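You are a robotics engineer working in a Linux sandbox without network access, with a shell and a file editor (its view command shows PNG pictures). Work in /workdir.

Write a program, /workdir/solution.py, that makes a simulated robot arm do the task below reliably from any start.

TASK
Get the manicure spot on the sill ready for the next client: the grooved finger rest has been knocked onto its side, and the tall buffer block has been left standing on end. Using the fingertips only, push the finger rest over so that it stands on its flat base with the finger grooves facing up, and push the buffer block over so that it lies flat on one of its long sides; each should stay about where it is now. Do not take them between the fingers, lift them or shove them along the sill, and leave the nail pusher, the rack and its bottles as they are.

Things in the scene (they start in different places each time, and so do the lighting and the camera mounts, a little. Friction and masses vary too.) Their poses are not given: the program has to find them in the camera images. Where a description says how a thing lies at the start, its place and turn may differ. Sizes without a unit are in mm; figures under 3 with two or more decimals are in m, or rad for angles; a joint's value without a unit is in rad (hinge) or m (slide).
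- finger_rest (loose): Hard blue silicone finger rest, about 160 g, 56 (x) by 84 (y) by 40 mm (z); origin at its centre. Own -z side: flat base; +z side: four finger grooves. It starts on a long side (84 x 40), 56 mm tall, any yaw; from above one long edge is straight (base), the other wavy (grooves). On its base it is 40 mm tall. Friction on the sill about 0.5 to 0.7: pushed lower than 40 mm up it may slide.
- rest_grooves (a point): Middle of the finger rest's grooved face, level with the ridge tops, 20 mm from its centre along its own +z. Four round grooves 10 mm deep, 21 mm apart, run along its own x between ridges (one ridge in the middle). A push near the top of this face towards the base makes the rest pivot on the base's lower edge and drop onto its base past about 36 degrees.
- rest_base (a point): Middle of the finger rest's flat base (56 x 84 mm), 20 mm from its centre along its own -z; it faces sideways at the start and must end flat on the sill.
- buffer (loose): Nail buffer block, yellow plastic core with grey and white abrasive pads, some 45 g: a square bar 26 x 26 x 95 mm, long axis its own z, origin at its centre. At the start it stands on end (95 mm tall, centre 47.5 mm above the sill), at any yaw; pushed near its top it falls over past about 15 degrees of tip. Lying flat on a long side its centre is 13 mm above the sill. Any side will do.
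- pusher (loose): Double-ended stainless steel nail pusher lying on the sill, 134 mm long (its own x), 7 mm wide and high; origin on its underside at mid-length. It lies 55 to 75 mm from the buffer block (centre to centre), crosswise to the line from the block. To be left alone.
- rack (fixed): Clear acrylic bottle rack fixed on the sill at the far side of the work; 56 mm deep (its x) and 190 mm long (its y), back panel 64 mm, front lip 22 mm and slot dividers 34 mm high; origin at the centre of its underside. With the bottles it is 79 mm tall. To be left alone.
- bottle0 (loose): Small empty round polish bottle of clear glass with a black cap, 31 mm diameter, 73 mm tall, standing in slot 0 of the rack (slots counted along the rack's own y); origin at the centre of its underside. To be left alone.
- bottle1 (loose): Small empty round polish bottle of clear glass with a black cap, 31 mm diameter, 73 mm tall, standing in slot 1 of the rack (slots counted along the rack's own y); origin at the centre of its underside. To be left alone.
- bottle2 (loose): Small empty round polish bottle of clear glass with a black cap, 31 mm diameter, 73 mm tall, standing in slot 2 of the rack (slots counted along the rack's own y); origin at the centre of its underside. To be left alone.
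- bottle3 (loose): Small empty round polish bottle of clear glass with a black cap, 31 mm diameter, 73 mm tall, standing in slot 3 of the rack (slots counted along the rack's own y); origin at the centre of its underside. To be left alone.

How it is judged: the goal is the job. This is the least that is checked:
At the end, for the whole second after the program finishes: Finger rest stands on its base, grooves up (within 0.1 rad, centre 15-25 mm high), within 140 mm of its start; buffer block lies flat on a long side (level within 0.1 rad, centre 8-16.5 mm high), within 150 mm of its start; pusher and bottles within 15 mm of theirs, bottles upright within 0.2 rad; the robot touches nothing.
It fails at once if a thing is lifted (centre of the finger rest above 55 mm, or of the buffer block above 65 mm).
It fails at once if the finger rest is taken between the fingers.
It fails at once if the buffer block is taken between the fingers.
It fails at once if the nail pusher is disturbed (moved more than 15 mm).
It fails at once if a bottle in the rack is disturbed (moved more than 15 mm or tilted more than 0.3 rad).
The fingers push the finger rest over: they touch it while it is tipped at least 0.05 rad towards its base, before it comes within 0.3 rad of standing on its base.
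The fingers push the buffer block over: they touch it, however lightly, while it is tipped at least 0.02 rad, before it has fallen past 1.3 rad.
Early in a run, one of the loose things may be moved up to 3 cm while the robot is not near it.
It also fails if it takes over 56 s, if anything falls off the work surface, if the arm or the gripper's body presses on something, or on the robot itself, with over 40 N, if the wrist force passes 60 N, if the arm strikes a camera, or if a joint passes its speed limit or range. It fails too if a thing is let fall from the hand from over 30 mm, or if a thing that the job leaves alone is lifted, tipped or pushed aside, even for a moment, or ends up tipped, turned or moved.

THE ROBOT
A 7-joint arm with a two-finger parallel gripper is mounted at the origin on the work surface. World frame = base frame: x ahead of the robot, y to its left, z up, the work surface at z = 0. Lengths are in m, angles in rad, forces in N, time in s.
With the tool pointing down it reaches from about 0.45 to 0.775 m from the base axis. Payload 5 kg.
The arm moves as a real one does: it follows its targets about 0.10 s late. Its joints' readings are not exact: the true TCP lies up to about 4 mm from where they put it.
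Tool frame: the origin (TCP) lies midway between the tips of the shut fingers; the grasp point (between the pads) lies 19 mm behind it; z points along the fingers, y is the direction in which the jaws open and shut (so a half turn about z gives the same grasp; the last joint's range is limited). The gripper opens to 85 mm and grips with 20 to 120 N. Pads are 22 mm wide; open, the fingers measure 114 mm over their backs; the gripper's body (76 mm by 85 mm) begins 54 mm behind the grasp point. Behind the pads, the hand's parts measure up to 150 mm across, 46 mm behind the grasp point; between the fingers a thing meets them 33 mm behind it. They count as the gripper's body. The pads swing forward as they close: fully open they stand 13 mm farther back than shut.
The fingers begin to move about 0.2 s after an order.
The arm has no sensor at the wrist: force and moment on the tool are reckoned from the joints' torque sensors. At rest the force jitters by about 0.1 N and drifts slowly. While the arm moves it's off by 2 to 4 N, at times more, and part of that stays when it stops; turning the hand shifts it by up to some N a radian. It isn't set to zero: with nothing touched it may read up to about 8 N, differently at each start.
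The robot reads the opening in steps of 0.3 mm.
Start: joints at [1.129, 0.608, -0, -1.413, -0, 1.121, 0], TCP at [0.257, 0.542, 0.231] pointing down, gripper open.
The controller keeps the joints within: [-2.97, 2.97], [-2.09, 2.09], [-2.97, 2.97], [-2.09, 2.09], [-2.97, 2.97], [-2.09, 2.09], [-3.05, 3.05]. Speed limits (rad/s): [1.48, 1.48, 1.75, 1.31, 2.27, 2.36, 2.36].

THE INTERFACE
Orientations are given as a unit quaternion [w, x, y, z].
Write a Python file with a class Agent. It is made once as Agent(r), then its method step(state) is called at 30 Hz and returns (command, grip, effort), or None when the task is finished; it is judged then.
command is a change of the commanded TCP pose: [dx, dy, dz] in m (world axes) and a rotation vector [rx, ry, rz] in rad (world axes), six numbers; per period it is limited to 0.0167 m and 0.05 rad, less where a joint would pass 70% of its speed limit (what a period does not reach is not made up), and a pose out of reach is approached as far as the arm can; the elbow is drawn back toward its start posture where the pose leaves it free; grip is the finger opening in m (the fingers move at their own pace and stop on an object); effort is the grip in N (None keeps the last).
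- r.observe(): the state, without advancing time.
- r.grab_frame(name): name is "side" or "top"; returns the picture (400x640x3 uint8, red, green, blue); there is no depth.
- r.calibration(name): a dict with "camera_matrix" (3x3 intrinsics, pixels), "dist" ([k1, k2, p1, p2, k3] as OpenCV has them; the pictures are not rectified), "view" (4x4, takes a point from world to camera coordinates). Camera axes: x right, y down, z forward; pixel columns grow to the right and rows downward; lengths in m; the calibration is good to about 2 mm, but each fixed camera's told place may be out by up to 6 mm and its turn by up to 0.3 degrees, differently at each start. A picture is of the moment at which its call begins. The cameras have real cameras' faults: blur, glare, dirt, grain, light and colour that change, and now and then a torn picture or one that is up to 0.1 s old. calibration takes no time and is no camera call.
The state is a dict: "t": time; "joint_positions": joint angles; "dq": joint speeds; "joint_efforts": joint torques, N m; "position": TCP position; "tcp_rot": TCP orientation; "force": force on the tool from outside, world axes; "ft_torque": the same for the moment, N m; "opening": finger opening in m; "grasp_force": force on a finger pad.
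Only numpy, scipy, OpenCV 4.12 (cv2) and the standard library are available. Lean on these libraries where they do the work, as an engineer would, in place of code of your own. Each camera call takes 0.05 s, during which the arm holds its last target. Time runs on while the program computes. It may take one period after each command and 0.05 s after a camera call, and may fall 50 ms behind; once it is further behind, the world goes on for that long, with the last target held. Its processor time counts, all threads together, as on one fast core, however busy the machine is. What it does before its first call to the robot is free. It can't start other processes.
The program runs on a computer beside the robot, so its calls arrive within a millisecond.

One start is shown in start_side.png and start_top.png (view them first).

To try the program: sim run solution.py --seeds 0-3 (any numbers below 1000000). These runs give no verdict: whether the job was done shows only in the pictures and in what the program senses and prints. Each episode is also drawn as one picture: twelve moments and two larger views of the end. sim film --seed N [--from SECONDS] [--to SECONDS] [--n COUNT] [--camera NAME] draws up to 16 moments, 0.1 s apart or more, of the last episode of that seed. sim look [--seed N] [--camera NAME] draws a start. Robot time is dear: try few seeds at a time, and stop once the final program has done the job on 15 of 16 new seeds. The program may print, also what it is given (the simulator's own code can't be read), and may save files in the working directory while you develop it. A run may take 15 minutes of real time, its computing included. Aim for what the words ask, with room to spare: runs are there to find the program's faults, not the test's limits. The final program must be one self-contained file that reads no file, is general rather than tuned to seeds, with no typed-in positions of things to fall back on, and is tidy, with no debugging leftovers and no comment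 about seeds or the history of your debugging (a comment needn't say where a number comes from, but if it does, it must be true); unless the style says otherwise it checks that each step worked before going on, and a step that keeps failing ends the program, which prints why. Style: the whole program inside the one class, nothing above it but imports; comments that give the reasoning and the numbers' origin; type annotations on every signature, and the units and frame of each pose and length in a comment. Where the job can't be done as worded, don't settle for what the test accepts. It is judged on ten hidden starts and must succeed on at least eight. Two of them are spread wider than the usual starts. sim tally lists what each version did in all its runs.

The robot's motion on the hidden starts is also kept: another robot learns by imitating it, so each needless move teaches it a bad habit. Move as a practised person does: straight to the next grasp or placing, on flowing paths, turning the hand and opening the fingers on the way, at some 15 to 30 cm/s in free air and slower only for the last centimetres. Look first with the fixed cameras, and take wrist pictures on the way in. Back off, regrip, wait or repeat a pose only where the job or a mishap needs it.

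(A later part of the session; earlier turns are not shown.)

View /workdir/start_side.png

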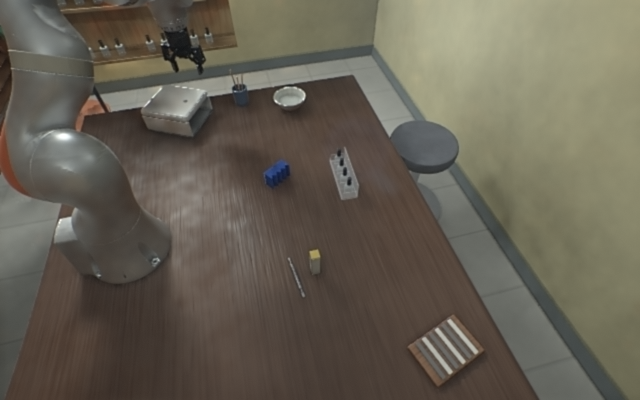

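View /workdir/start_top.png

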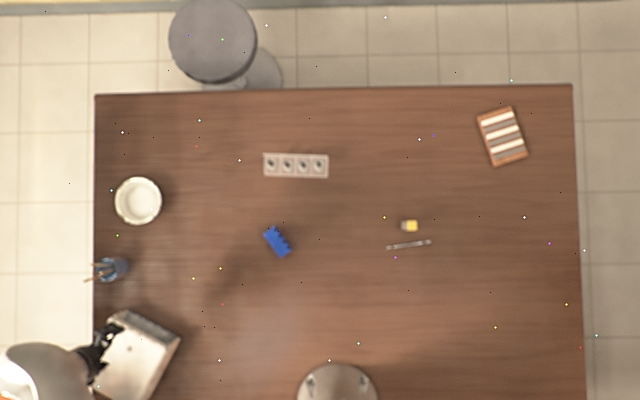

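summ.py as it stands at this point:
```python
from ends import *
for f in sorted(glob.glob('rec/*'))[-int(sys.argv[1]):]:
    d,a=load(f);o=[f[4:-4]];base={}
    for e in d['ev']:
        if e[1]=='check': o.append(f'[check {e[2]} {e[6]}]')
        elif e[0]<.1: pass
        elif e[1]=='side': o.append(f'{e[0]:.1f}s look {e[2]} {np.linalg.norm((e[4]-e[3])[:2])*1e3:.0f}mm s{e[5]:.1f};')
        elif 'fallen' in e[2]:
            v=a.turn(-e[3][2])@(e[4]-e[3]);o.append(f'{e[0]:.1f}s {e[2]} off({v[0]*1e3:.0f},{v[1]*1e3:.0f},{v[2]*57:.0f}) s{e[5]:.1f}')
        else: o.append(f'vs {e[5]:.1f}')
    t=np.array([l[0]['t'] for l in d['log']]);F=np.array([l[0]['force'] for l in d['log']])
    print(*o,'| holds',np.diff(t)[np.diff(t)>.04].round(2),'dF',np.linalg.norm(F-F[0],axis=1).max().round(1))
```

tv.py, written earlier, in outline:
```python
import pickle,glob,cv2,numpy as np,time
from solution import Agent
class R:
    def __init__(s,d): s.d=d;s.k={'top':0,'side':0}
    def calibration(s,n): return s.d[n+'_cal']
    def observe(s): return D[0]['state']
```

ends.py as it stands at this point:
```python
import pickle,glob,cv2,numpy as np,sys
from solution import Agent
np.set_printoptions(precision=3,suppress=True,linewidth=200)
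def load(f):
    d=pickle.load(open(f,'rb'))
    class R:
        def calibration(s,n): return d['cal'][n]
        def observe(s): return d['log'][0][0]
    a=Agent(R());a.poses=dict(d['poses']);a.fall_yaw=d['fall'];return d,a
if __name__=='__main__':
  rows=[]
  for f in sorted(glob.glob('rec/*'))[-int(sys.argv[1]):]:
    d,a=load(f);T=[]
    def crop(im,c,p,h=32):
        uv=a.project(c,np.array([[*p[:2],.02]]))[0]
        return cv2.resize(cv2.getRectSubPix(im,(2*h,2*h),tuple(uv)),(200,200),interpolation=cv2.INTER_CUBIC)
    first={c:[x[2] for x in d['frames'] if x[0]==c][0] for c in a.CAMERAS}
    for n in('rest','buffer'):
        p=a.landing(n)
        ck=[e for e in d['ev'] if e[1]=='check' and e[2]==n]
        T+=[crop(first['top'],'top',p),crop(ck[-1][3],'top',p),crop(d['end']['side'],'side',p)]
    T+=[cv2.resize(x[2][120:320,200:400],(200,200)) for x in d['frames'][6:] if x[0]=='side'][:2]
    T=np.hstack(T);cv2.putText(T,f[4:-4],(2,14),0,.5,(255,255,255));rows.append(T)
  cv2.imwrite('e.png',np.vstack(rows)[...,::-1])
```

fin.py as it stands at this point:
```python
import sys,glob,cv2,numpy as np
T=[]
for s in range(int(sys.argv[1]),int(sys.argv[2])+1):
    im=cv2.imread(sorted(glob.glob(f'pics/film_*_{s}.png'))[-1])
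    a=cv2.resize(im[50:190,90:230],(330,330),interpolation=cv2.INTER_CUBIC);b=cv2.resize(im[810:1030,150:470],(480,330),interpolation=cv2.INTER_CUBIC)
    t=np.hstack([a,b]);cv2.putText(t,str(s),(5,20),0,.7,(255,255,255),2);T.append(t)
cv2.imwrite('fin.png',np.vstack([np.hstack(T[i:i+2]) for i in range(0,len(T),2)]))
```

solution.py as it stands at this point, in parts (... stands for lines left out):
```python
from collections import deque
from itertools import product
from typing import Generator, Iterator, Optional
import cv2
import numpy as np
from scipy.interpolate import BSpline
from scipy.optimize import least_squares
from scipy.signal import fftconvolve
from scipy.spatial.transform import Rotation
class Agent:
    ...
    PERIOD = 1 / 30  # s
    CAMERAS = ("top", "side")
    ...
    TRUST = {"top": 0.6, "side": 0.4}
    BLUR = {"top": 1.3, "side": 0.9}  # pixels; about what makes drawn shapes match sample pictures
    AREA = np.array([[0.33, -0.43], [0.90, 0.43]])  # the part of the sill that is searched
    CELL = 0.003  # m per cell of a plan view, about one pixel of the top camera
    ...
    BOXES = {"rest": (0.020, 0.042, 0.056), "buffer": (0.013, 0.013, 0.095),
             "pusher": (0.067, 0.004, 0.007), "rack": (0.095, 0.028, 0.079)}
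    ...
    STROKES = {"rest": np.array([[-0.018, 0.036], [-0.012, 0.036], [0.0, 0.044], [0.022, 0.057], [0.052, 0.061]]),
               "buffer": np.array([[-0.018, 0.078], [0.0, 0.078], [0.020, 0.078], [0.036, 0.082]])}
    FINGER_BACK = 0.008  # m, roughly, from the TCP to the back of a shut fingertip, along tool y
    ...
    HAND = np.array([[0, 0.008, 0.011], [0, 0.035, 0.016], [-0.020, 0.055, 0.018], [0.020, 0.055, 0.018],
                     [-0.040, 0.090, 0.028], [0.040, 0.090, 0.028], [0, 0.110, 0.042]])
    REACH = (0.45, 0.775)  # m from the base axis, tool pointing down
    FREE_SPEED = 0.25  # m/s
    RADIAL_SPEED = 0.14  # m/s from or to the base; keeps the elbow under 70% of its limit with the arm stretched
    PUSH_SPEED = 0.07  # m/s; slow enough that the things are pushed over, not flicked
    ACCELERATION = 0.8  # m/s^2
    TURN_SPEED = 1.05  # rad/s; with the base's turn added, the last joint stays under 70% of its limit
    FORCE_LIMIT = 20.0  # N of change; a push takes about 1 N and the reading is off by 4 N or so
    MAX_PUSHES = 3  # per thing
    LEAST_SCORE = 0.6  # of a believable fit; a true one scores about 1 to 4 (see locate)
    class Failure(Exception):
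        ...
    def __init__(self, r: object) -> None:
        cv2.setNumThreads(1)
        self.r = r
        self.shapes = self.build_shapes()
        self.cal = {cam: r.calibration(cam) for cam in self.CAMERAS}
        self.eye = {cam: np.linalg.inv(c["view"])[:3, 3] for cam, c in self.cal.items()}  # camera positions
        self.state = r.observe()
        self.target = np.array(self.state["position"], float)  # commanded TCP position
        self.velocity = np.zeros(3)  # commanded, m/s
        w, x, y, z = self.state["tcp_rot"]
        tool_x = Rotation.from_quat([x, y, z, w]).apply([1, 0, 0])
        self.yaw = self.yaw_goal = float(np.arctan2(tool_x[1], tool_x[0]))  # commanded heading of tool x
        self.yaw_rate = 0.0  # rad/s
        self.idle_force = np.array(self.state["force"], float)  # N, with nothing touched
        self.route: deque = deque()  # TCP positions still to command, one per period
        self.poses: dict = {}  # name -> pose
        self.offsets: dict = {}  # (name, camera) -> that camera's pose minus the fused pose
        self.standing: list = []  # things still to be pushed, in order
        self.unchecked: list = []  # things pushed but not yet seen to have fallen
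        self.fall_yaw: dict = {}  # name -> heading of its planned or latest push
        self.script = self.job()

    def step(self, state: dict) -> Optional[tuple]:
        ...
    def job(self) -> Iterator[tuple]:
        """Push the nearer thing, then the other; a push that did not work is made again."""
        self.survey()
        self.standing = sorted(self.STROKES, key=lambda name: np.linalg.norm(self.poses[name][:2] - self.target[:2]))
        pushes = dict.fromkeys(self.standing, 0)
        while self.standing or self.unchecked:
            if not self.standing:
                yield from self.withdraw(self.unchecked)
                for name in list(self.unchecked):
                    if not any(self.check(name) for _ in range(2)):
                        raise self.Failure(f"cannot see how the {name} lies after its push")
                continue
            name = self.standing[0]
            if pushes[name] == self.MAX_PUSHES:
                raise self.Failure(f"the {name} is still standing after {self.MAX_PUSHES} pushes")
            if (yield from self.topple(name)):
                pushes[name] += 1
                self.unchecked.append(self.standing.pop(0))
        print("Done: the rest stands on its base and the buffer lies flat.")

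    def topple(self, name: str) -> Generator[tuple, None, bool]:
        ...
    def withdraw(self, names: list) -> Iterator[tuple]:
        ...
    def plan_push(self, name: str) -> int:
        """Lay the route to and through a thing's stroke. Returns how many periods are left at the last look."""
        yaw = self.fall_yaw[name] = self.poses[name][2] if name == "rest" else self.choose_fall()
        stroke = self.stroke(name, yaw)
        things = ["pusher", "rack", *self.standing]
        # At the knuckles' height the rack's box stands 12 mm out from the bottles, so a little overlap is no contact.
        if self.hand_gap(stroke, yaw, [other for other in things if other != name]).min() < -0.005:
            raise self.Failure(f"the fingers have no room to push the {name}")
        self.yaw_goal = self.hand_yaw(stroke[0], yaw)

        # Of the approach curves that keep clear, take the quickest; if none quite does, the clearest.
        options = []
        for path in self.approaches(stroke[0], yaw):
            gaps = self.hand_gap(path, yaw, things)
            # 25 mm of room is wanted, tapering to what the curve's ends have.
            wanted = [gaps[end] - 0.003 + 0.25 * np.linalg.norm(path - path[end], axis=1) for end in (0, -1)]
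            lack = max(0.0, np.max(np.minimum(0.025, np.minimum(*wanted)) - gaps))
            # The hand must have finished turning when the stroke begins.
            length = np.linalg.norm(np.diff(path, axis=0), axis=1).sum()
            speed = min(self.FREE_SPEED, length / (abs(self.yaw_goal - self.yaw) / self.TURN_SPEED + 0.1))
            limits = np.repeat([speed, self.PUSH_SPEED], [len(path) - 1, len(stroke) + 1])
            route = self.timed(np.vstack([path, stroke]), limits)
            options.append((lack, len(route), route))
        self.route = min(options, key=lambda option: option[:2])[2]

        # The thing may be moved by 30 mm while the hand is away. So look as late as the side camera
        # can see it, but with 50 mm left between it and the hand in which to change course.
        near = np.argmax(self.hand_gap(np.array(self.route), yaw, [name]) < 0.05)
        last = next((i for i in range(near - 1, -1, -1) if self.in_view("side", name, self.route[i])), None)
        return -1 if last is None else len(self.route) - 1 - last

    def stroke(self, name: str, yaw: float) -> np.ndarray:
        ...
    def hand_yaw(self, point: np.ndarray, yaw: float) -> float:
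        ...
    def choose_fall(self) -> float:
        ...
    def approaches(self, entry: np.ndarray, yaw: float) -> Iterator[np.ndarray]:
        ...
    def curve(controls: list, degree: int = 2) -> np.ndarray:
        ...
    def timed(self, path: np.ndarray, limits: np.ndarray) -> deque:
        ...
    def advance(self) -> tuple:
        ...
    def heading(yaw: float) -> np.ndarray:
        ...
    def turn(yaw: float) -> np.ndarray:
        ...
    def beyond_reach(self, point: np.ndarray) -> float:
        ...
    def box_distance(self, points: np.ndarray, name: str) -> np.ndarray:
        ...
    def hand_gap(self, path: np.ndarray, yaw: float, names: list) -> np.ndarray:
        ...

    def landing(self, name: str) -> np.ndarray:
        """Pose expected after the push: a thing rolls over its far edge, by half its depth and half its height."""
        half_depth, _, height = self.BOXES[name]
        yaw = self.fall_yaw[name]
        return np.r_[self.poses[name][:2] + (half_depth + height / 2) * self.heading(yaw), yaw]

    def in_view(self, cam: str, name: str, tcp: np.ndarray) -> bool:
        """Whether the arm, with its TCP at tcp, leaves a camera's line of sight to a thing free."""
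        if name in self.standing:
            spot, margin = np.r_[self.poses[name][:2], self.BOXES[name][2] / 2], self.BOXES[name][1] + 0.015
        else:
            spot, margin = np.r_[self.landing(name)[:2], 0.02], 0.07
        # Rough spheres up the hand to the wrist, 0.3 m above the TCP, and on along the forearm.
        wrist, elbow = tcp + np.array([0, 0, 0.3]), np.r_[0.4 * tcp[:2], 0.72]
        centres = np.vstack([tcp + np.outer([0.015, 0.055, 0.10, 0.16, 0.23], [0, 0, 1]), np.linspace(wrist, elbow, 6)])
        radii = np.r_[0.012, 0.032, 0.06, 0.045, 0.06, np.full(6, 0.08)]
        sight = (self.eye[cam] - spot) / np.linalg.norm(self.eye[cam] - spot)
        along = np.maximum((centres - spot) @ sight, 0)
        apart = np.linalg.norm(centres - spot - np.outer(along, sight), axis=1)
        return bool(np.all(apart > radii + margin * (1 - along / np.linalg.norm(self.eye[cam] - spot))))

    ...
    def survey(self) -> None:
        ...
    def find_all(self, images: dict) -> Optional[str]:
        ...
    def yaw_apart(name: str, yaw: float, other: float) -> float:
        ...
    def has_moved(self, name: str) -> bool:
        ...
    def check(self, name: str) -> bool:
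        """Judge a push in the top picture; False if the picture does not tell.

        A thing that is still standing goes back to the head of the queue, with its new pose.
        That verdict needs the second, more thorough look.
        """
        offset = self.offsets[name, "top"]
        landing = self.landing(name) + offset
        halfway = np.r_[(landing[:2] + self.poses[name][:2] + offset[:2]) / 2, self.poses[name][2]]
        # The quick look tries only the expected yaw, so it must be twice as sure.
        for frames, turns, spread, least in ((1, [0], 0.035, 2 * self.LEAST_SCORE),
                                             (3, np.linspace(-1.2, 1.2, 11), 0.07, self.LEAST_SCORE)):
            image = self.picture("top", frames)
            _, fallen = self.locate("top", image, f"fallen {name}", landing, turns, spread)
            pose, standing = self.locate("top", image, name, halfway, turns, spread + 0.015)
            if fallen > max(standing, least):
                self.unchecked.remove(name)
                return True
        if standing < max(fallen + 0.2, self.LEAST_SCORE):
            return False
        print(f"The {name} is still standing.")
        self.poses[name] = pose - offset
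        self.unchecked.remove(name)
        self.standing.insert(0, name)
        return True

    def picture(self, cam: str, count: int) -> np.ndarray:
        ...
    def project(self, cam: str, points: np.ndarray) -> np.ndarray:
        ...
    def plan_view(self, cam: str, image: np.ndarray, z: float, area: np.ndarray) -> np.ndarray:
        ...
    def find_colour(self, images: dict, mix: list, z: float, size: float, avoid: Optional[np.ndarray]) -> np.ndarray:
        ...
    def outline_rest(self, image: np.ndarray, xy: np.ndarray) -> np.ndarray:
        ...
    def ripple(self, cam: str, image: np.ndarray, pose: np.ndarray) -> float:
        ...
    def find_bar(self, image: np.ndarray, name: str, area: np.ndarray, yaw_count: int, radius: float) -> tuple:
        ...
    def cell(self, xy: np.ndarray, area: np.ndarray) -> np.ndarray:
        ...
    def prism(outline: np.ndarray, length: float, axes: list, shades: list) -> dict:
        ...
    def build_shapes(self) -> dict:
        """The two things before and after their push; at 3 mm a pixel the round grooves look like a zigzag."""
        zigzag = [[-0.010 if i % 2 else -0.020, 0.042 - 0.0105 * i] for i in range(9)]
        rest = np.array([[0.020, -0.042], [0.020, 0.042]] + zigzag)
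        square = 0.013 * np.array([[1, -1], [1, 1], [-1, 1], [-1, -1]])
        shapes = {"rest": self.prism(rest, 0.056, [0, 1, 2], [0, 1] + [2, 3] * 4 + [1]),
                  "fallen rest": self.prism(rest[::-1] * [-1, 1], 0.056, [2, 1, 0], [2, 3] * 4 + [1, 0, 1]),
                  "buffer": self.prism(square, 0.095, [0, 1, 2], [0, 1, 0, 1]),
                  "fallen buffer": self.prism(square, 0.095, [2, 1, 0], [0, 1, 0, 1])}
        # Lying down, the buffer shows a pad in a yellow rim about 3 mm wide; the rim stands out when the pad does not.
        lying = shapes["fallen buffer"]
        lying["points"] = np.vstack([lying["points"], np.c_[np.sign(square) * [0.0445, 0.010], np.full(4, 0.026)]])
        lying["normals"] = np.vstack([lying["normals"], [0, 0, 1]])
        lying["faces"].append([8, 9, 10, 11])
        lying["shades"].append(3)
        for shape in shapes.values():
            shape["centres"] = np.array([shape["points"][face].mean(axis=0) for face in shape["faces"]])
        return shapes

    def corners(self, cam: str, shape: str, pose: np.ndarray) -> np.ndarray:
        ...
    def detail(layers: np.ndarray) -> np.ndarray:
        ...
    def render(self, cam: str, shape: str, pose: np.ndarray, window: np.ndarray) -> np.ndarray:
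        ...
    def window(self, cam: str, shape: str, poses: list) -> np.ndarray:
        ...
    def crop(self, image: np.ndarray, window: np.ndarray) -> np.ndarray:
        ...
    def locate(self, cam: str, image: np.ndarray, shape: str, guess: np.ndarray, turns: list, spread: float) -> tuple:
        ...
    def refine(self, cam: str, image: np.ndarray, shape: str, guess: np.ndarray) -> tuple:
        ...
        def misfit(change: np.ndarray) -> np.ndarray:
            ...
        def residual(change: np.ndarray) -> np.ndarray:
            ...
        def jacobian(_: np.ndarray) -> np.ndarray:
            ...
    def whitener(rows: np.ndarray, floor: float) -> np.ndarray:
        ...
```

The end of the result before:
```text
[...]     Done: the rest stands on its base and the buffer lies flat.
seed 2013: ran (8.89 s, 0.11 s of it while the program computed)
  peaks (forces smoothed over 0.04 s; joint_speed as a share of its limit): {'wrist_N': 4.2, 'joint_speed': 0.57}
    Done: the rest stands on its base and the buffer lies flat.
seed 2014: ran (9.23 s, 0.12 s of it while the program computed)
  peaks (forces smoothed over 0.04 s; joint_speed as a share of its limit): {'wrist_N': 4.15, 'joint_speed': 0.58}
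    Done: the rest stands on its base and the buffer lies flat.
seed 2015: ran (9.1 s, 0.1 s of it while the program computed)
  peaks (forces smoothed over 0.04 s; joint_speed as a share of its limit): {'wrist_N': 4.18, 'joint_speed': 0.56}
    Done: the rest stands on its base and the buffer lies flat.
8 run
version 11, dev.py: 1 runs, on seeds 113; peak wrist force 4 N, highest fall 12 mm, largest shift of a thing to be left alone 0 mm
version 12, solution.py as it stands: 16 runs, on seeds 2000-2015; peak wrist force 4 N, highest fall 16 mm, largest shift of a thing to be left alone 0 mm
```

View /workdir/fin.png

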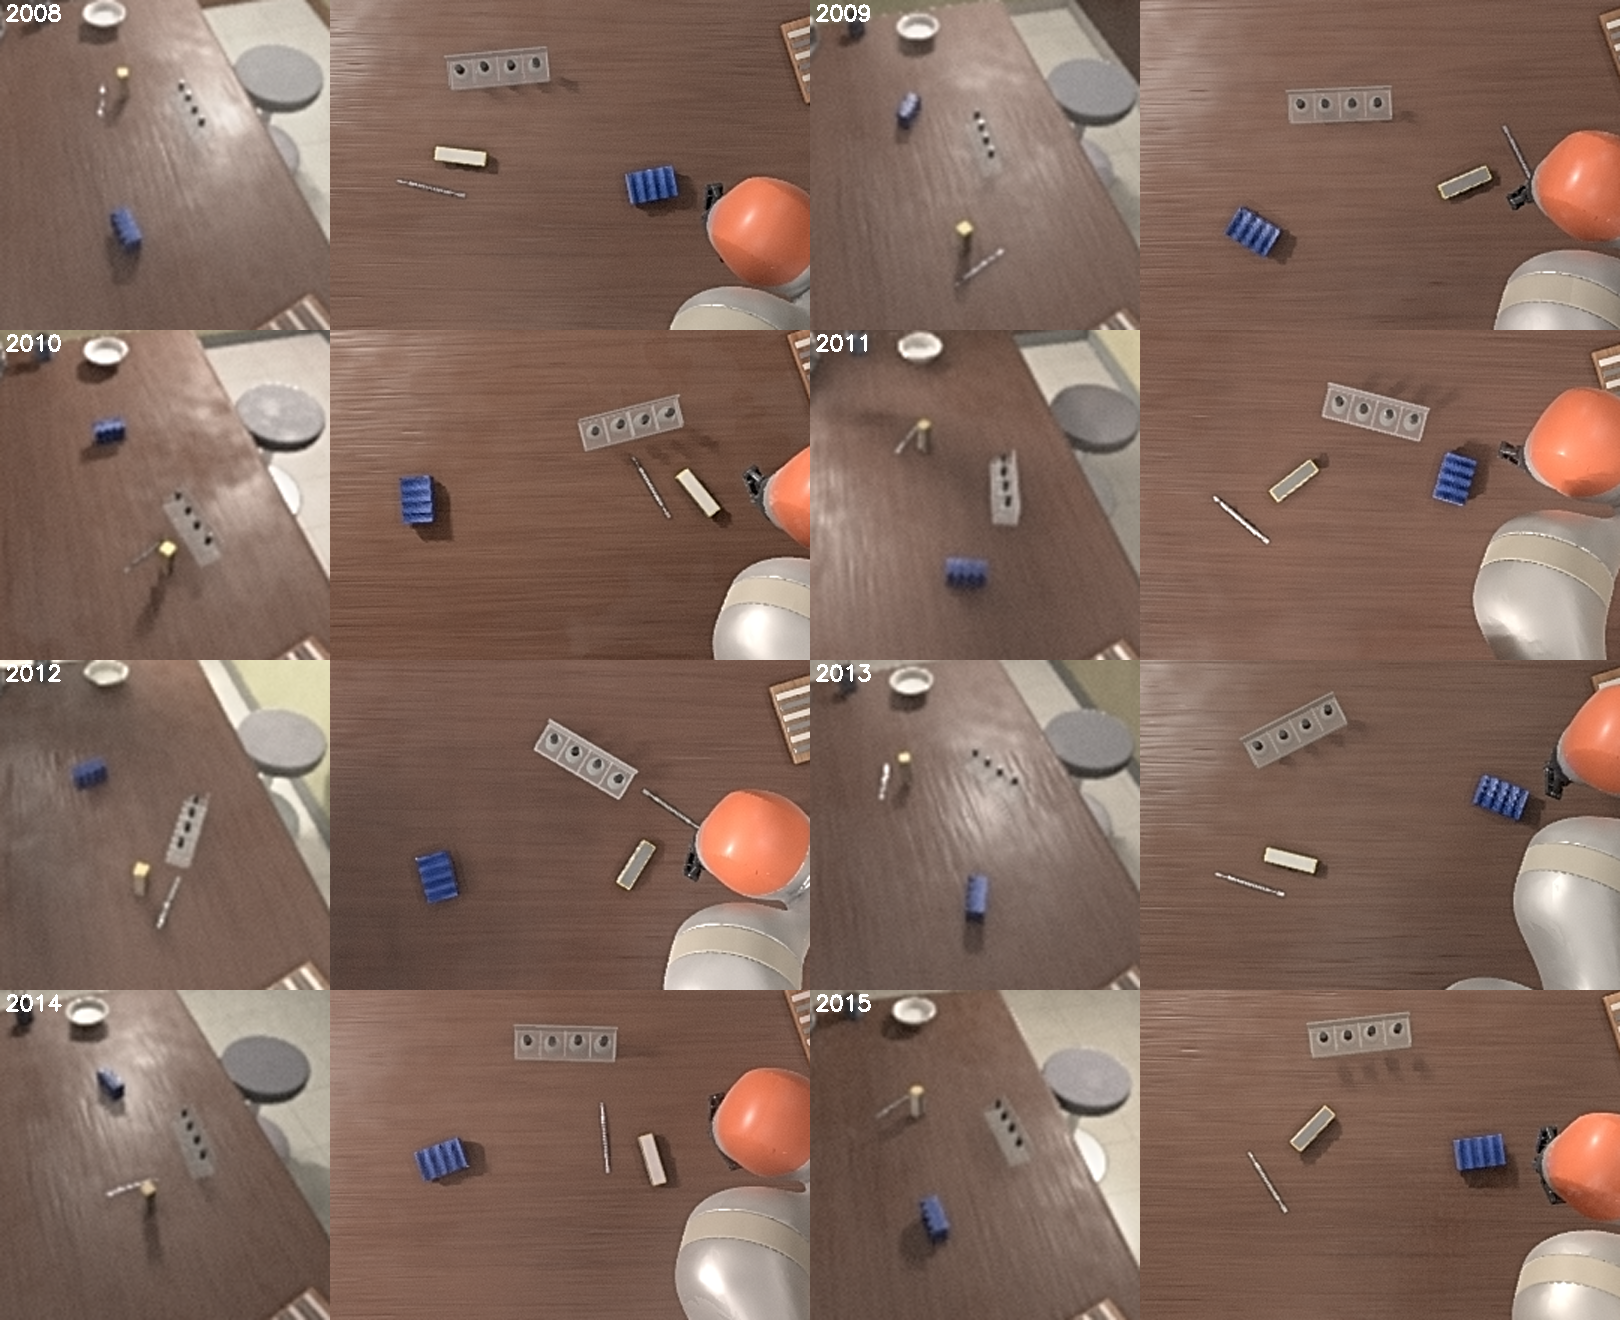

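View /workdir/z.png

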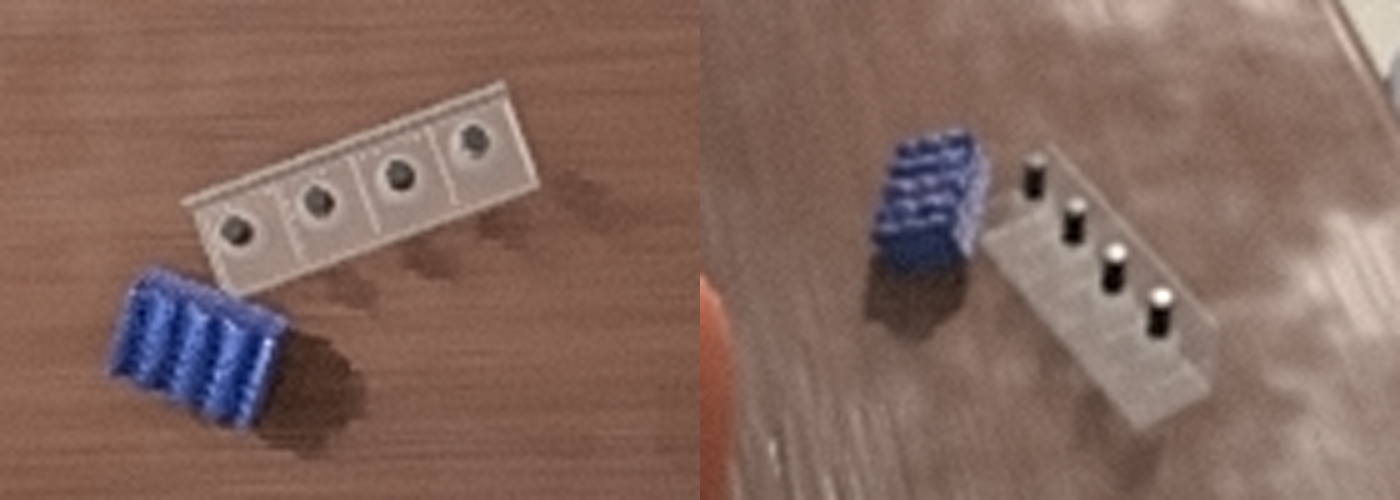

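```bash
cd /workdir; cp solution.py v12.py; cat solution.py rec_tail.py > dev.py; sim run dev.py --seeds 2005 | grep rec; python3 summ.py 1; cat > t8.py <<'E'
from tv import *
import ends
def room(a,p):
    P=np.array([[x,y,0] for x in np.linspace(.02,.076,29) for y in np.linspace(-.042,.042,43)])@a.turn(p[2]).T+[*p[:2],0]
    q=a.poses['rack'];L=np.abs((P-[*q[:2],0])@a.turn(q[2]))[:,:2]-[.095,.028]
    return (np.linalg.norm(np.maximum(L,0),axis=1)+np.minimum(L.max(1),0)).min()
o=[]
for d in D:
    a=Agent(R(d));a.survey();p=a.poses['rest'];o.append((round(room(a,p)*1e3),round(a.box_distance(np.r_[p[:2],0],'rack')*1e3)))
print(sorted(o))
for f in sorted(glob.glob('rec/*')):
    d,a=ends.load(f);p0=d['ev'][0][4];p=a.poses['rest'];print(f,round(room(a,p)*1e3),round(a.box_distance(np.r_[p[:2],0],'rack')*1e3))
print(a.poses,[ (e[1],e[2],e[4],e[5]) for e in d['ev'][:8] if e[1]!='check'])
for k in range(-40,41,10):print(k,round(room(a,p+[0,0,k/57.3])*1e3))
im=d['frames'][0][2];e=d['end']['top']
T=[]
for I in (im,e):
    J=cv2.resize(I[130:230,230:370],None,fx=6,fy=6,interpolation=cv2.INTER_CUBIC)
    for q,b,z in((a.poses['rack'],(.095,.028),.02),(p,(.02,.042),.056),(a.landing('rest'),(.028,.042),.03)):
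        c=np.array([[1,1,0],[1,-1,0],[-1,-1,0],[-1,1,0]])*[*b,0]@a.turn(q[2]).T+[*q[:2],z]
        cv2.polylines(J,[np.int32((a.project('top',c)-[230,130]+.5)*6)],True,(0,255,0))
    T.append(J)
cv2.imwrite('z.png',np.hstack(T)[...,::-1])
E
OPENBLAS_NUM_THREADS=1 python3 t8.py
```

View /workdir/z.png

```text
    rec 06420175
06420175 2.2s look rest 26mm s2.1; 2.2s look rest 26mm s2.1; 5.1s fallen rest off(-9,-3,1) s1.0 vs 0.6 5.1s fallen rest off(-9,-3,1) s1.3 vs 0.6 [check rest True] 6.0s look buffer 0mm s1.7; 8.1s fallen buffer off(-2,-2,-3) s3.5 vs 1.0 [check buffer True] | holds [0.39 0.13 0.23 0.08] dF 6.3
[(23, 105), (56, 140), (70, 150), (89, 153), (93, 104), (101, 186), (104, 148), (122, 209), (140, 141), (140, 178), (143, 225), (158, 228), (174, 216), (176, 231), (203, 285), (209, 293), (228, 310), (236, 320), (244, 300), (259, 240), (295, 302), (317, 297)]
rec/0619533b.pkl 42 125
rec/061953b1.pkl 109 195
rec/06195524.pkl 96 149
rec/06195563.pkl 301 281
rec/06304411.pkl 101 143
rec/06304571.pkl 280 260
rec/063045e4.pkl 262 278
rec/0630471f.pkl 211 251
rec/06310401.pkl 209 249
rec/0631069a.pkl 207 234
rec/063551e6.pkl 97 178
rec/063616a9.pkl 198 209
rec/063656c8.pkl 239 273
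rec/06420175.pkl -7 66
{'rest': array([0.577, 0.203, 5.889]), 'buffer': array([ 0.478, -0.206,  1.23 ]), 'rack': array([0.698, 0.095, 1.963]), 'pusher': array([ 0.5  , -0.147,  2.793])} [('top', 'rest', array([0.566, 0.185, 2.756]), 1.6865955283523206), ('side', 'rest', array([0.556, 0.182, 2.74 ]), 1.6128452979603833), ('top', 'rest', array([0.563, 0.185, 5.889]), 2.780218449917719), ('side', 'rest', array([0.553, 0.183, 5.883]), 2.4123376434606953), ('top', 'buffer', array([ 0.482, -0.205,  1.232]), 3.1537441150531293), ('side', 'buffer', array([ 0.472, -0.207,  1.223]), 1.7839800178338052), ('side', 'rest', array([0.571, 0.202, 5.889]), 2.149908283780711), ('side', 'rest', array([0.571, 0.201, 5.889]), 2.1307973436448933)]
-40 -6
-30 -12
-20 -8
-10 -6
0 -7
10 -8
20 -12
30 -9
40 3
```

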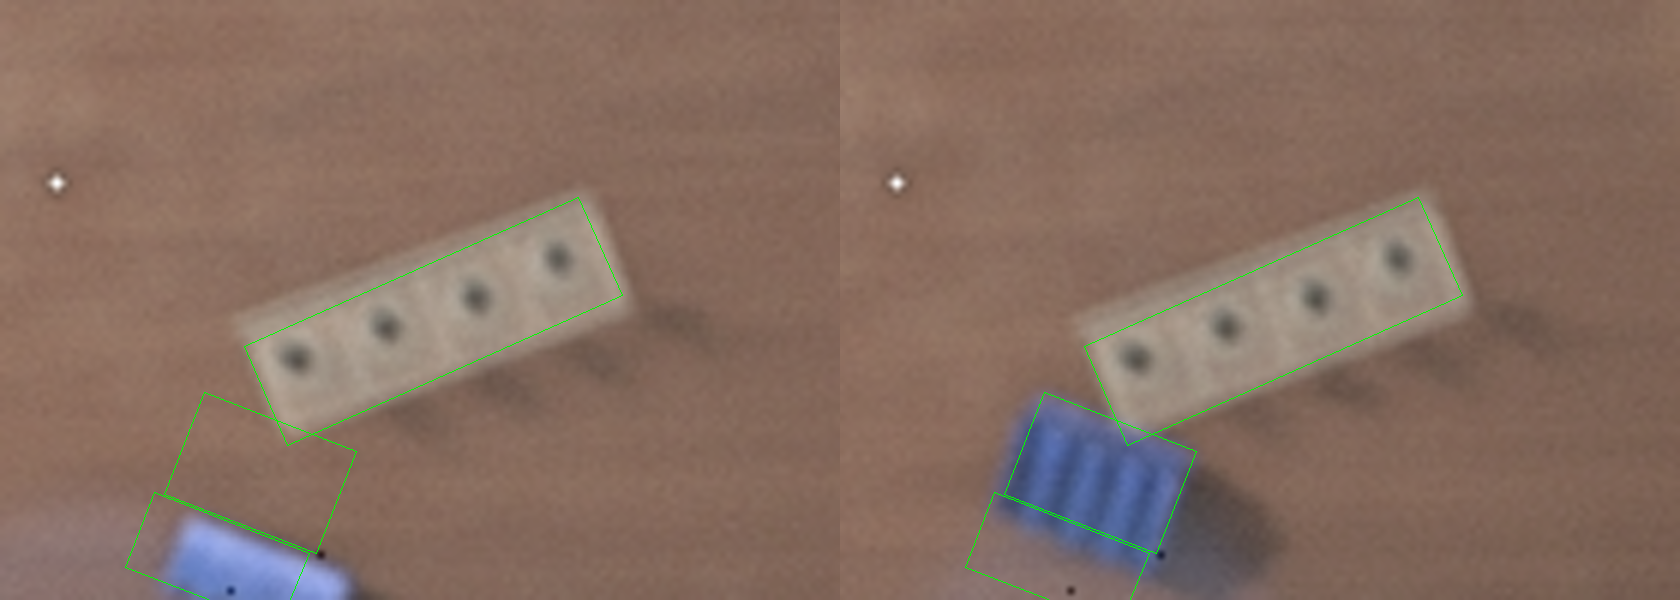

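```bash
cd /workdir; python3 - <<'E'
s=open('solution.py').read()
def rep(a,b):
    global s
    assert s.count(a)==1,a
    s=s.replace(a,b)
rep('''        self.fall_yaw: dict''','''        self.rest_leans = False  # the rest has come down on the rack instead of the sill
        self.fall_yaw: dict''')
rep('''        print("Done:''','''        if self.rest_leans:
            raise self.Failure("the buffer lies flat, but the rest leans on the rack and only a shove would free it")
        print("Done:''')
rep('''        self.yaw_goal = self.hand_yaw(stroke[0], yaw)
''','''        if name == "rest" and self.lands_on_rack(-0.015):
            raise self.Failure("the rest would fall against the bottles, and it must not be shoved clear")
        self.yaw_goal = self.hand_yaw(stroke[0], yaw)
''')
rep('''    def in_view(self''','''    def lands_on_rack(self, margin: float) -> bool:
        """Whether the fallen rest's 56 by 84 mm base, grown all round by margin, would overlap the rack."""
        pose = self.landing("rest")
        grid = np.array(list(product(np.linspace(-1, 1, 25), np.linspace(-1, 1, 25), [0])))
        base = grid * [0.028 + margin, 0.042 + margin, 0] @ self.turn(pose[2]).T + [*pose[:2], 0]
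        return bool(self.box_distance(base, "rack").min() == 0)

    def in_view(self''')
rep('''            if fallen > max(standing, least):
''','''            if name == "rest" and self.lands_on_rack(0.015):
                _, leaning = self.locate("top", image, "leaning rest", landing, turns, spread)
                self.rest_leans, fallen = leaning > fallen, max(leaning, fallen)
            if fallen > max(standing, least):
''')
rep('''        for shape in shapes.values():
''','''        # With the far edge of its 56 mm base on the rack's 22 mm lip, the rest is tilted by 0.4 rad or a little more.
        flat, heel = shapes["fallen rest"], np.array([-0.028, 0, 0])
        tilt = Rotation.from_rotvec([0, -0.45, 0])
        shapes["leaning rest"] = {**flat, "points": tilt.apply(flat["points"] - heel) + heel,
                                  "normals": tilt.apply(flat["normals"])}
        for shape in shapes.values():
''')
open('solution.py','w').write(s)
E
cat > t9.py <<'E'
from ends import *
for f in sorted(glob.glob('rec/*')):
    d,a=load(f);e=[e for e in d['ev'] if e[1]=='check' and e[2]=='rest'][-1];im=np.float32(e[3])
    print(f,a.lands_on_rack(.015),a.lands_on_rack(-.015),[round(a.locate('top',im,s,a.landing('rest'),[0],.035)[1],2) for s in('fallen rest','leaning rest')])
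E
python3 t9.py; sim run solution.py --seeds 2005 | grep -v drawn
```

```text
rec/0619533b.pkl False False [1.7, 1.37]
rec/061953b1.pkl False False [1.79, 1.27]
rec/06195524.pkl False False [3.2, 2.12]
rec/06195563.pkl False False [2.66, 2.31]
rec/06304411.pkl False False [2.46, 1.84]
rec/06304571.pkl False False [2.83, 2.46]
rec/063045e4.pkl False False [2.32, 1.83]
rec/0630471f.pkl False False [2.62, 2.15]
rec/06310401.pkl False False [2.28, 1.79]
rec/0631069a.pkl False False [2.36, 1.21]
rec/063551e6.pkl False False [1.79, 1.29]
rec/063616a9.pkl False False [2.85, 1.51]
rec/063656c8.pkl False False [2.52, 1.72]
rec/06420175.pkl True False [0.98, 1.4]
seed 2005: ran (9.39 s, 0.11 s of it while the program computed)
  peaks (forces smoothed over 0.04 s; joint_speed as a share of its limit): {'wrist_N': 4.12, 'joint_speed': 0.31}
  printed:
    Stopped: the buffer lies flat, but the rest leans on the rack and only a shove would free it
1 run
```

```bash
cd /workdir; sim run solution.py --seeds 3000-3007 | grep -v -e printed -e drawn; python3 fin.py 3000 3007; cp fin.png fin_a.png; sim run solution.py --seeds 3008-3015 | grep -v -e printed -e drawn; python3 fin.py 3008 3015; sim tally | tail -2
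```

View /workdir/fin_a.png

View /workdir/fin.png

```text
seed 3000: ran (9.27 s, 0.12 s of it while the program computed)
  peaks (forces smoothed over 0.04 s; joint_speed as a share of its limit): {'wrist_N': 4.17, 'joint_speed': 0.33}
    Done: the rest stands on its base and the buffer lies flat.
seed 3001: ran (9.49 s, 0.07 s of it while the program computed)
  peaks (forces smoothed over 0.04 s; joint_speed as a share of its limit): {'wrist_N': 4.22, 'joint_speed': 0.34}
    Done: the rest stands on its base and the buffer lies flat.
seed 3002: ran (8.83 s, 0.08 s of it while the program computed)
  peaks (forces smoothed over 0.04 s; joint_speed as a share of its limit): {'wrist_N': 3.71, 'joint_speed': 0.59}
    Done: the rest stands on its base and the buffer lies flat.
seed 3003: ran (8.48 s, 0.12 s of it while the program computed)
  peaks (forces smoothed over 0.04 s; joint_speed as a share of its limit): {'wrist_N': 3.77, 'joint_speed': 0.56}
    Done: the rest stands on its base and the buffer lies flat.
seed 3004: ran (9.14 s, 0.14 s of it while the program computed)
  peaks (forces smoothed over 0.04 s; joint_speed as a share of its limit): {'wrist_N': 3.69, 'joint_speed': 0.58}
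    Done: the rest stands on its base and the buffer lies flat.
seed 3005: ran (10.15 s, 0.17 s of it while the program computed)
  peaks (forces smoothed over 0.04 s; joint_speed as a share of its limit): {'wrist_N': 3.69, 'joint_speed': 0.59}
    Done: the rest stands on its base and the buffer lies flat.
seed 3006: ran (8.76 s, 0.07 s of it while the program computed)
  peaks (forces smoothed over 0.04 s; joint_speed as a share of its limit): {'wrist_N': 4.15, 'joint_speed': 0.36}
    Done: the rest stands on its base and the buffer lies flat.
seed 3007: ran (8.52 s, 0.07 s of it while the program computed)
  peaks (forces smoothed over 0.04 s; joint_speed as a share of its limit): {'wrist_N': 4.23, 'joint_speed': 0.33}
    Done: the rest stands on its base and the buffer lies flat.
8 run
seed 3008: ran (9.35 s, 0.2 s of it while the program computed)
  peaks (forces smoothed over 0.04 s; joint_speed as a share of its limit): {'wrist_N': 4.13, 'joint_speed': 0.56}
    Done: the rest stands on its base and the buffer lies flat.
seed 3009: ran (8.75 s, 0.1 s of it while the program computed)
  peaks (forces smoothed over 0.04 s; joint_speed as a share of its limit): {'wrist_N': 4.08, 'joint_speed': 0.48}
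    Done: the rest stands on its base and the buffer lies flat.
seed 3010: ran (8.84 s, 0.19 s of it while the program computed)
  peaks (forces smoothed over 0.04 s; joint_speed as a share of its limit): {'wrist_N': 4.15, 'joint_speed': 0.59}
    Done: the rest stands on its base and the buffer lies flat.
seed 3011: ran (9.28 s, 0.13 s of it while the program computed)
  peaks (forces smoothed over 0.04 s; joint_speed as a share of its limit): {'wrist_N': 4.15, 'joint_speed': 0.58}
    Done: the rest stands on its base and the buffer lies flat.
seed 3012: ran (9.78 s, 0.13 s of it while the program computed)
  peaks (forces smoothed over 0.04 s; joint_speed as a share of its limit): {'wrist_N': 4.15, 'joint_speed': 0.32}
    Done: the rest stands on its base and the buffer lies flat.
seed 3013: ran (9.76 s, 0.07 s of it while the program computed)
  peaks (forces smoothed over 0.04 s; joint_speed as a share of its limit): {'wrist_N': 4.16, 'joint_speed': 0.35}
    Done: the rest stands on its base and the buffer lies flat.
seed 3014: ran (8.64 s, 0.09 s of it while the program computed)
  peaks (forces smoothed over 0.04 s; joint_speed as a share of its limit): {'wrist_N': 4.12, 'joint_speed': 0.57}
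    Done: the rest stands on its base and the buffer lies flat.
seed 3015: ran (8.99 s, 0.07 s of it while the program computed)
  peaks (forces smoothed over 0.04 s; joint_speed as a share of its limit): {'wrist_N': 3.91, 'joint_speed': 0.6}
    Done: the rest stands on its base and the buffer lies flat.
8 run
version 13, dev.py: 1 runs, on seeds 2005; peak wrist force 4 N, highest fall 12 mm, largest shift of a thing to be left alone 0 mm
version 14, solution.py as it stands: 17 runs, on seeds 2005,3000-3015; peak wrist force 4 N, highest fall 16 mm, largest shift of a thing to be left alone 0 mm
```

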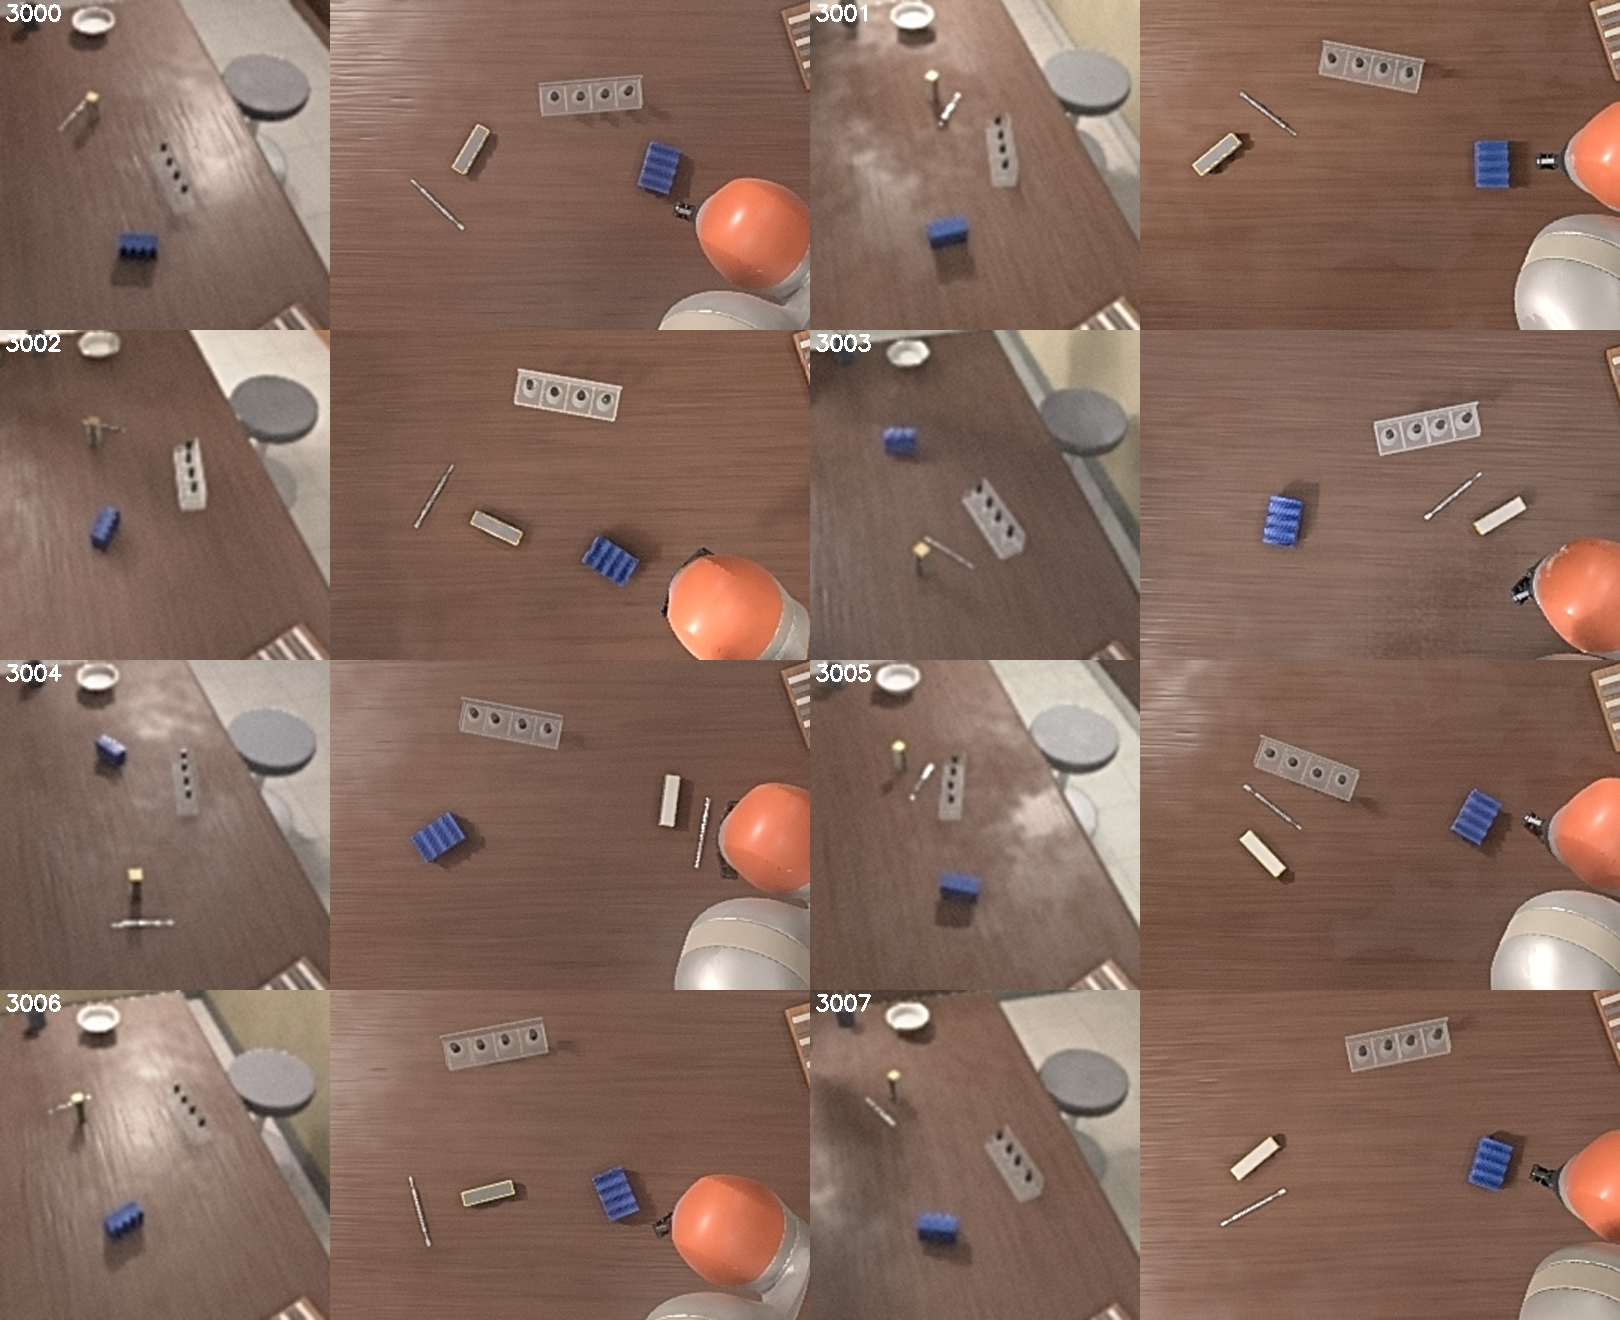

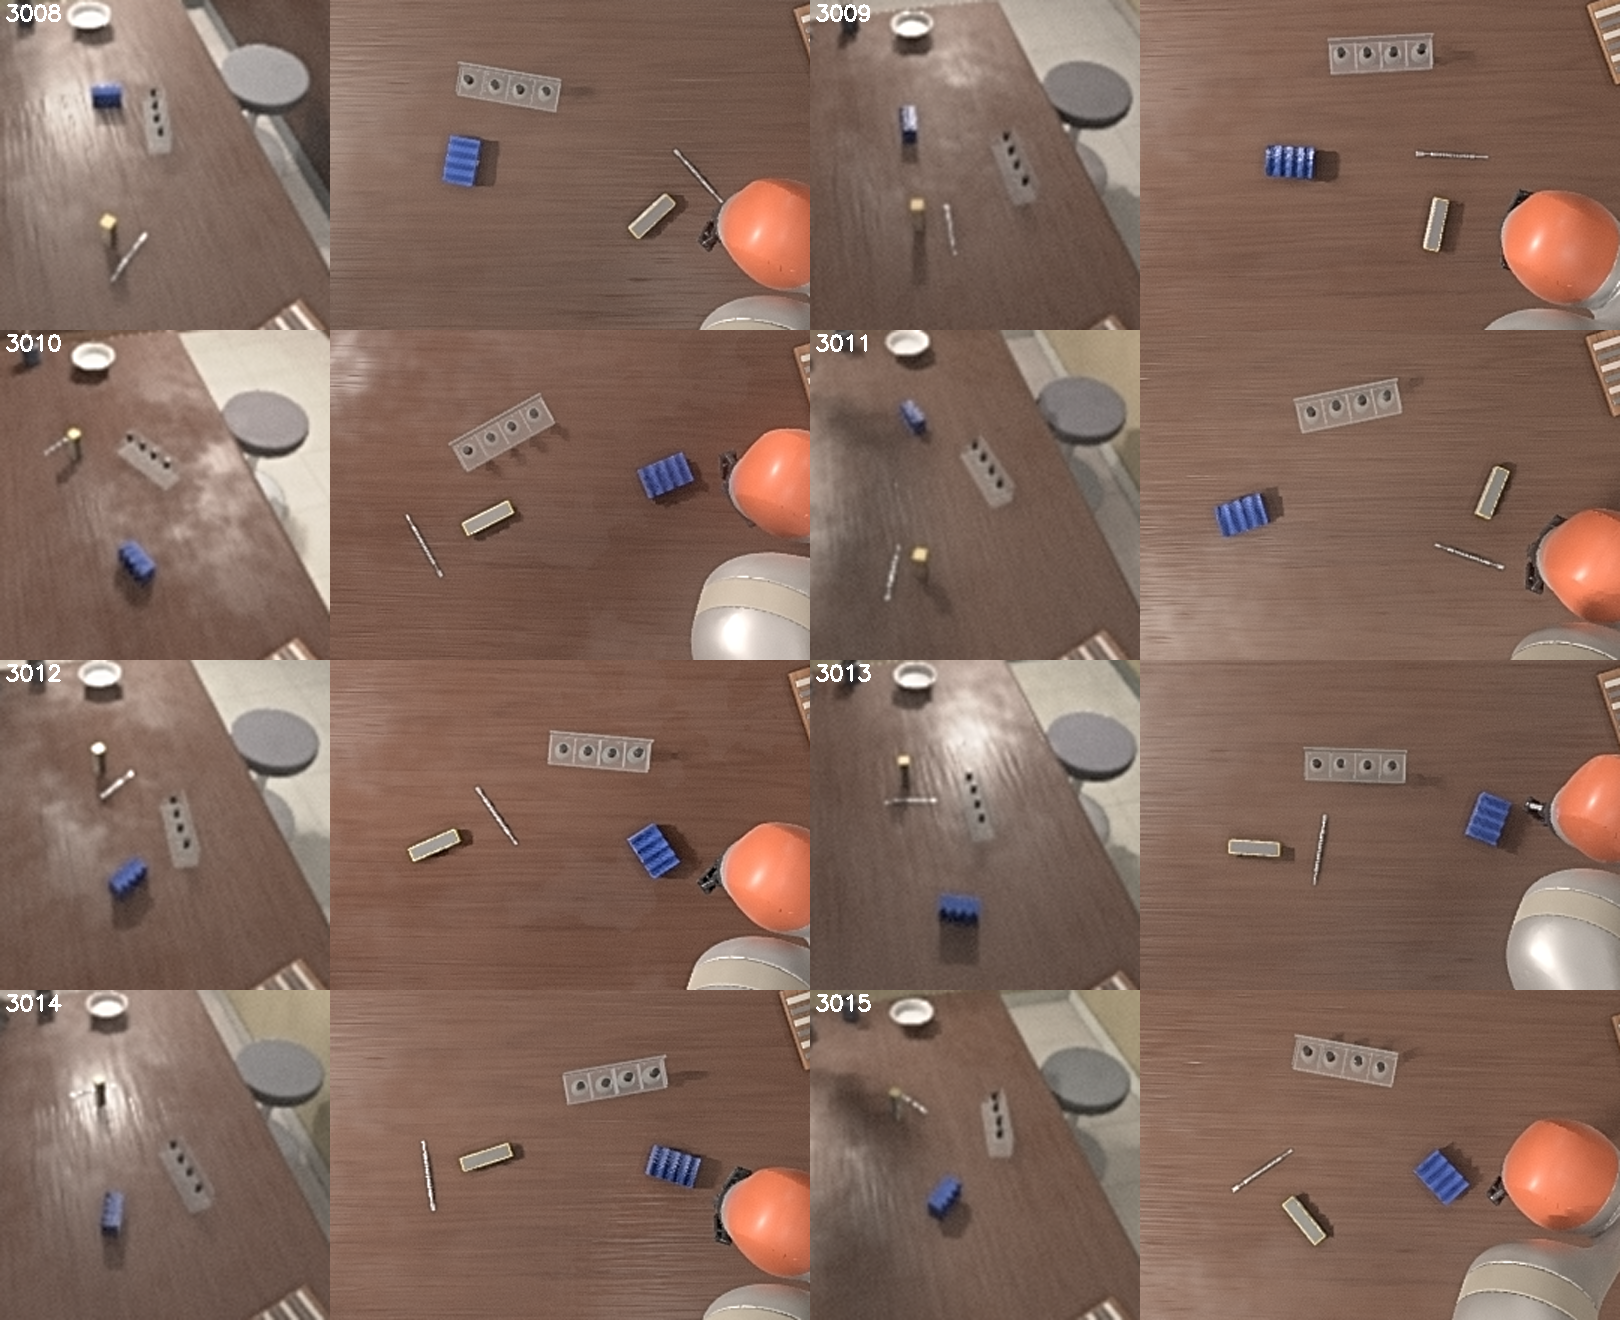

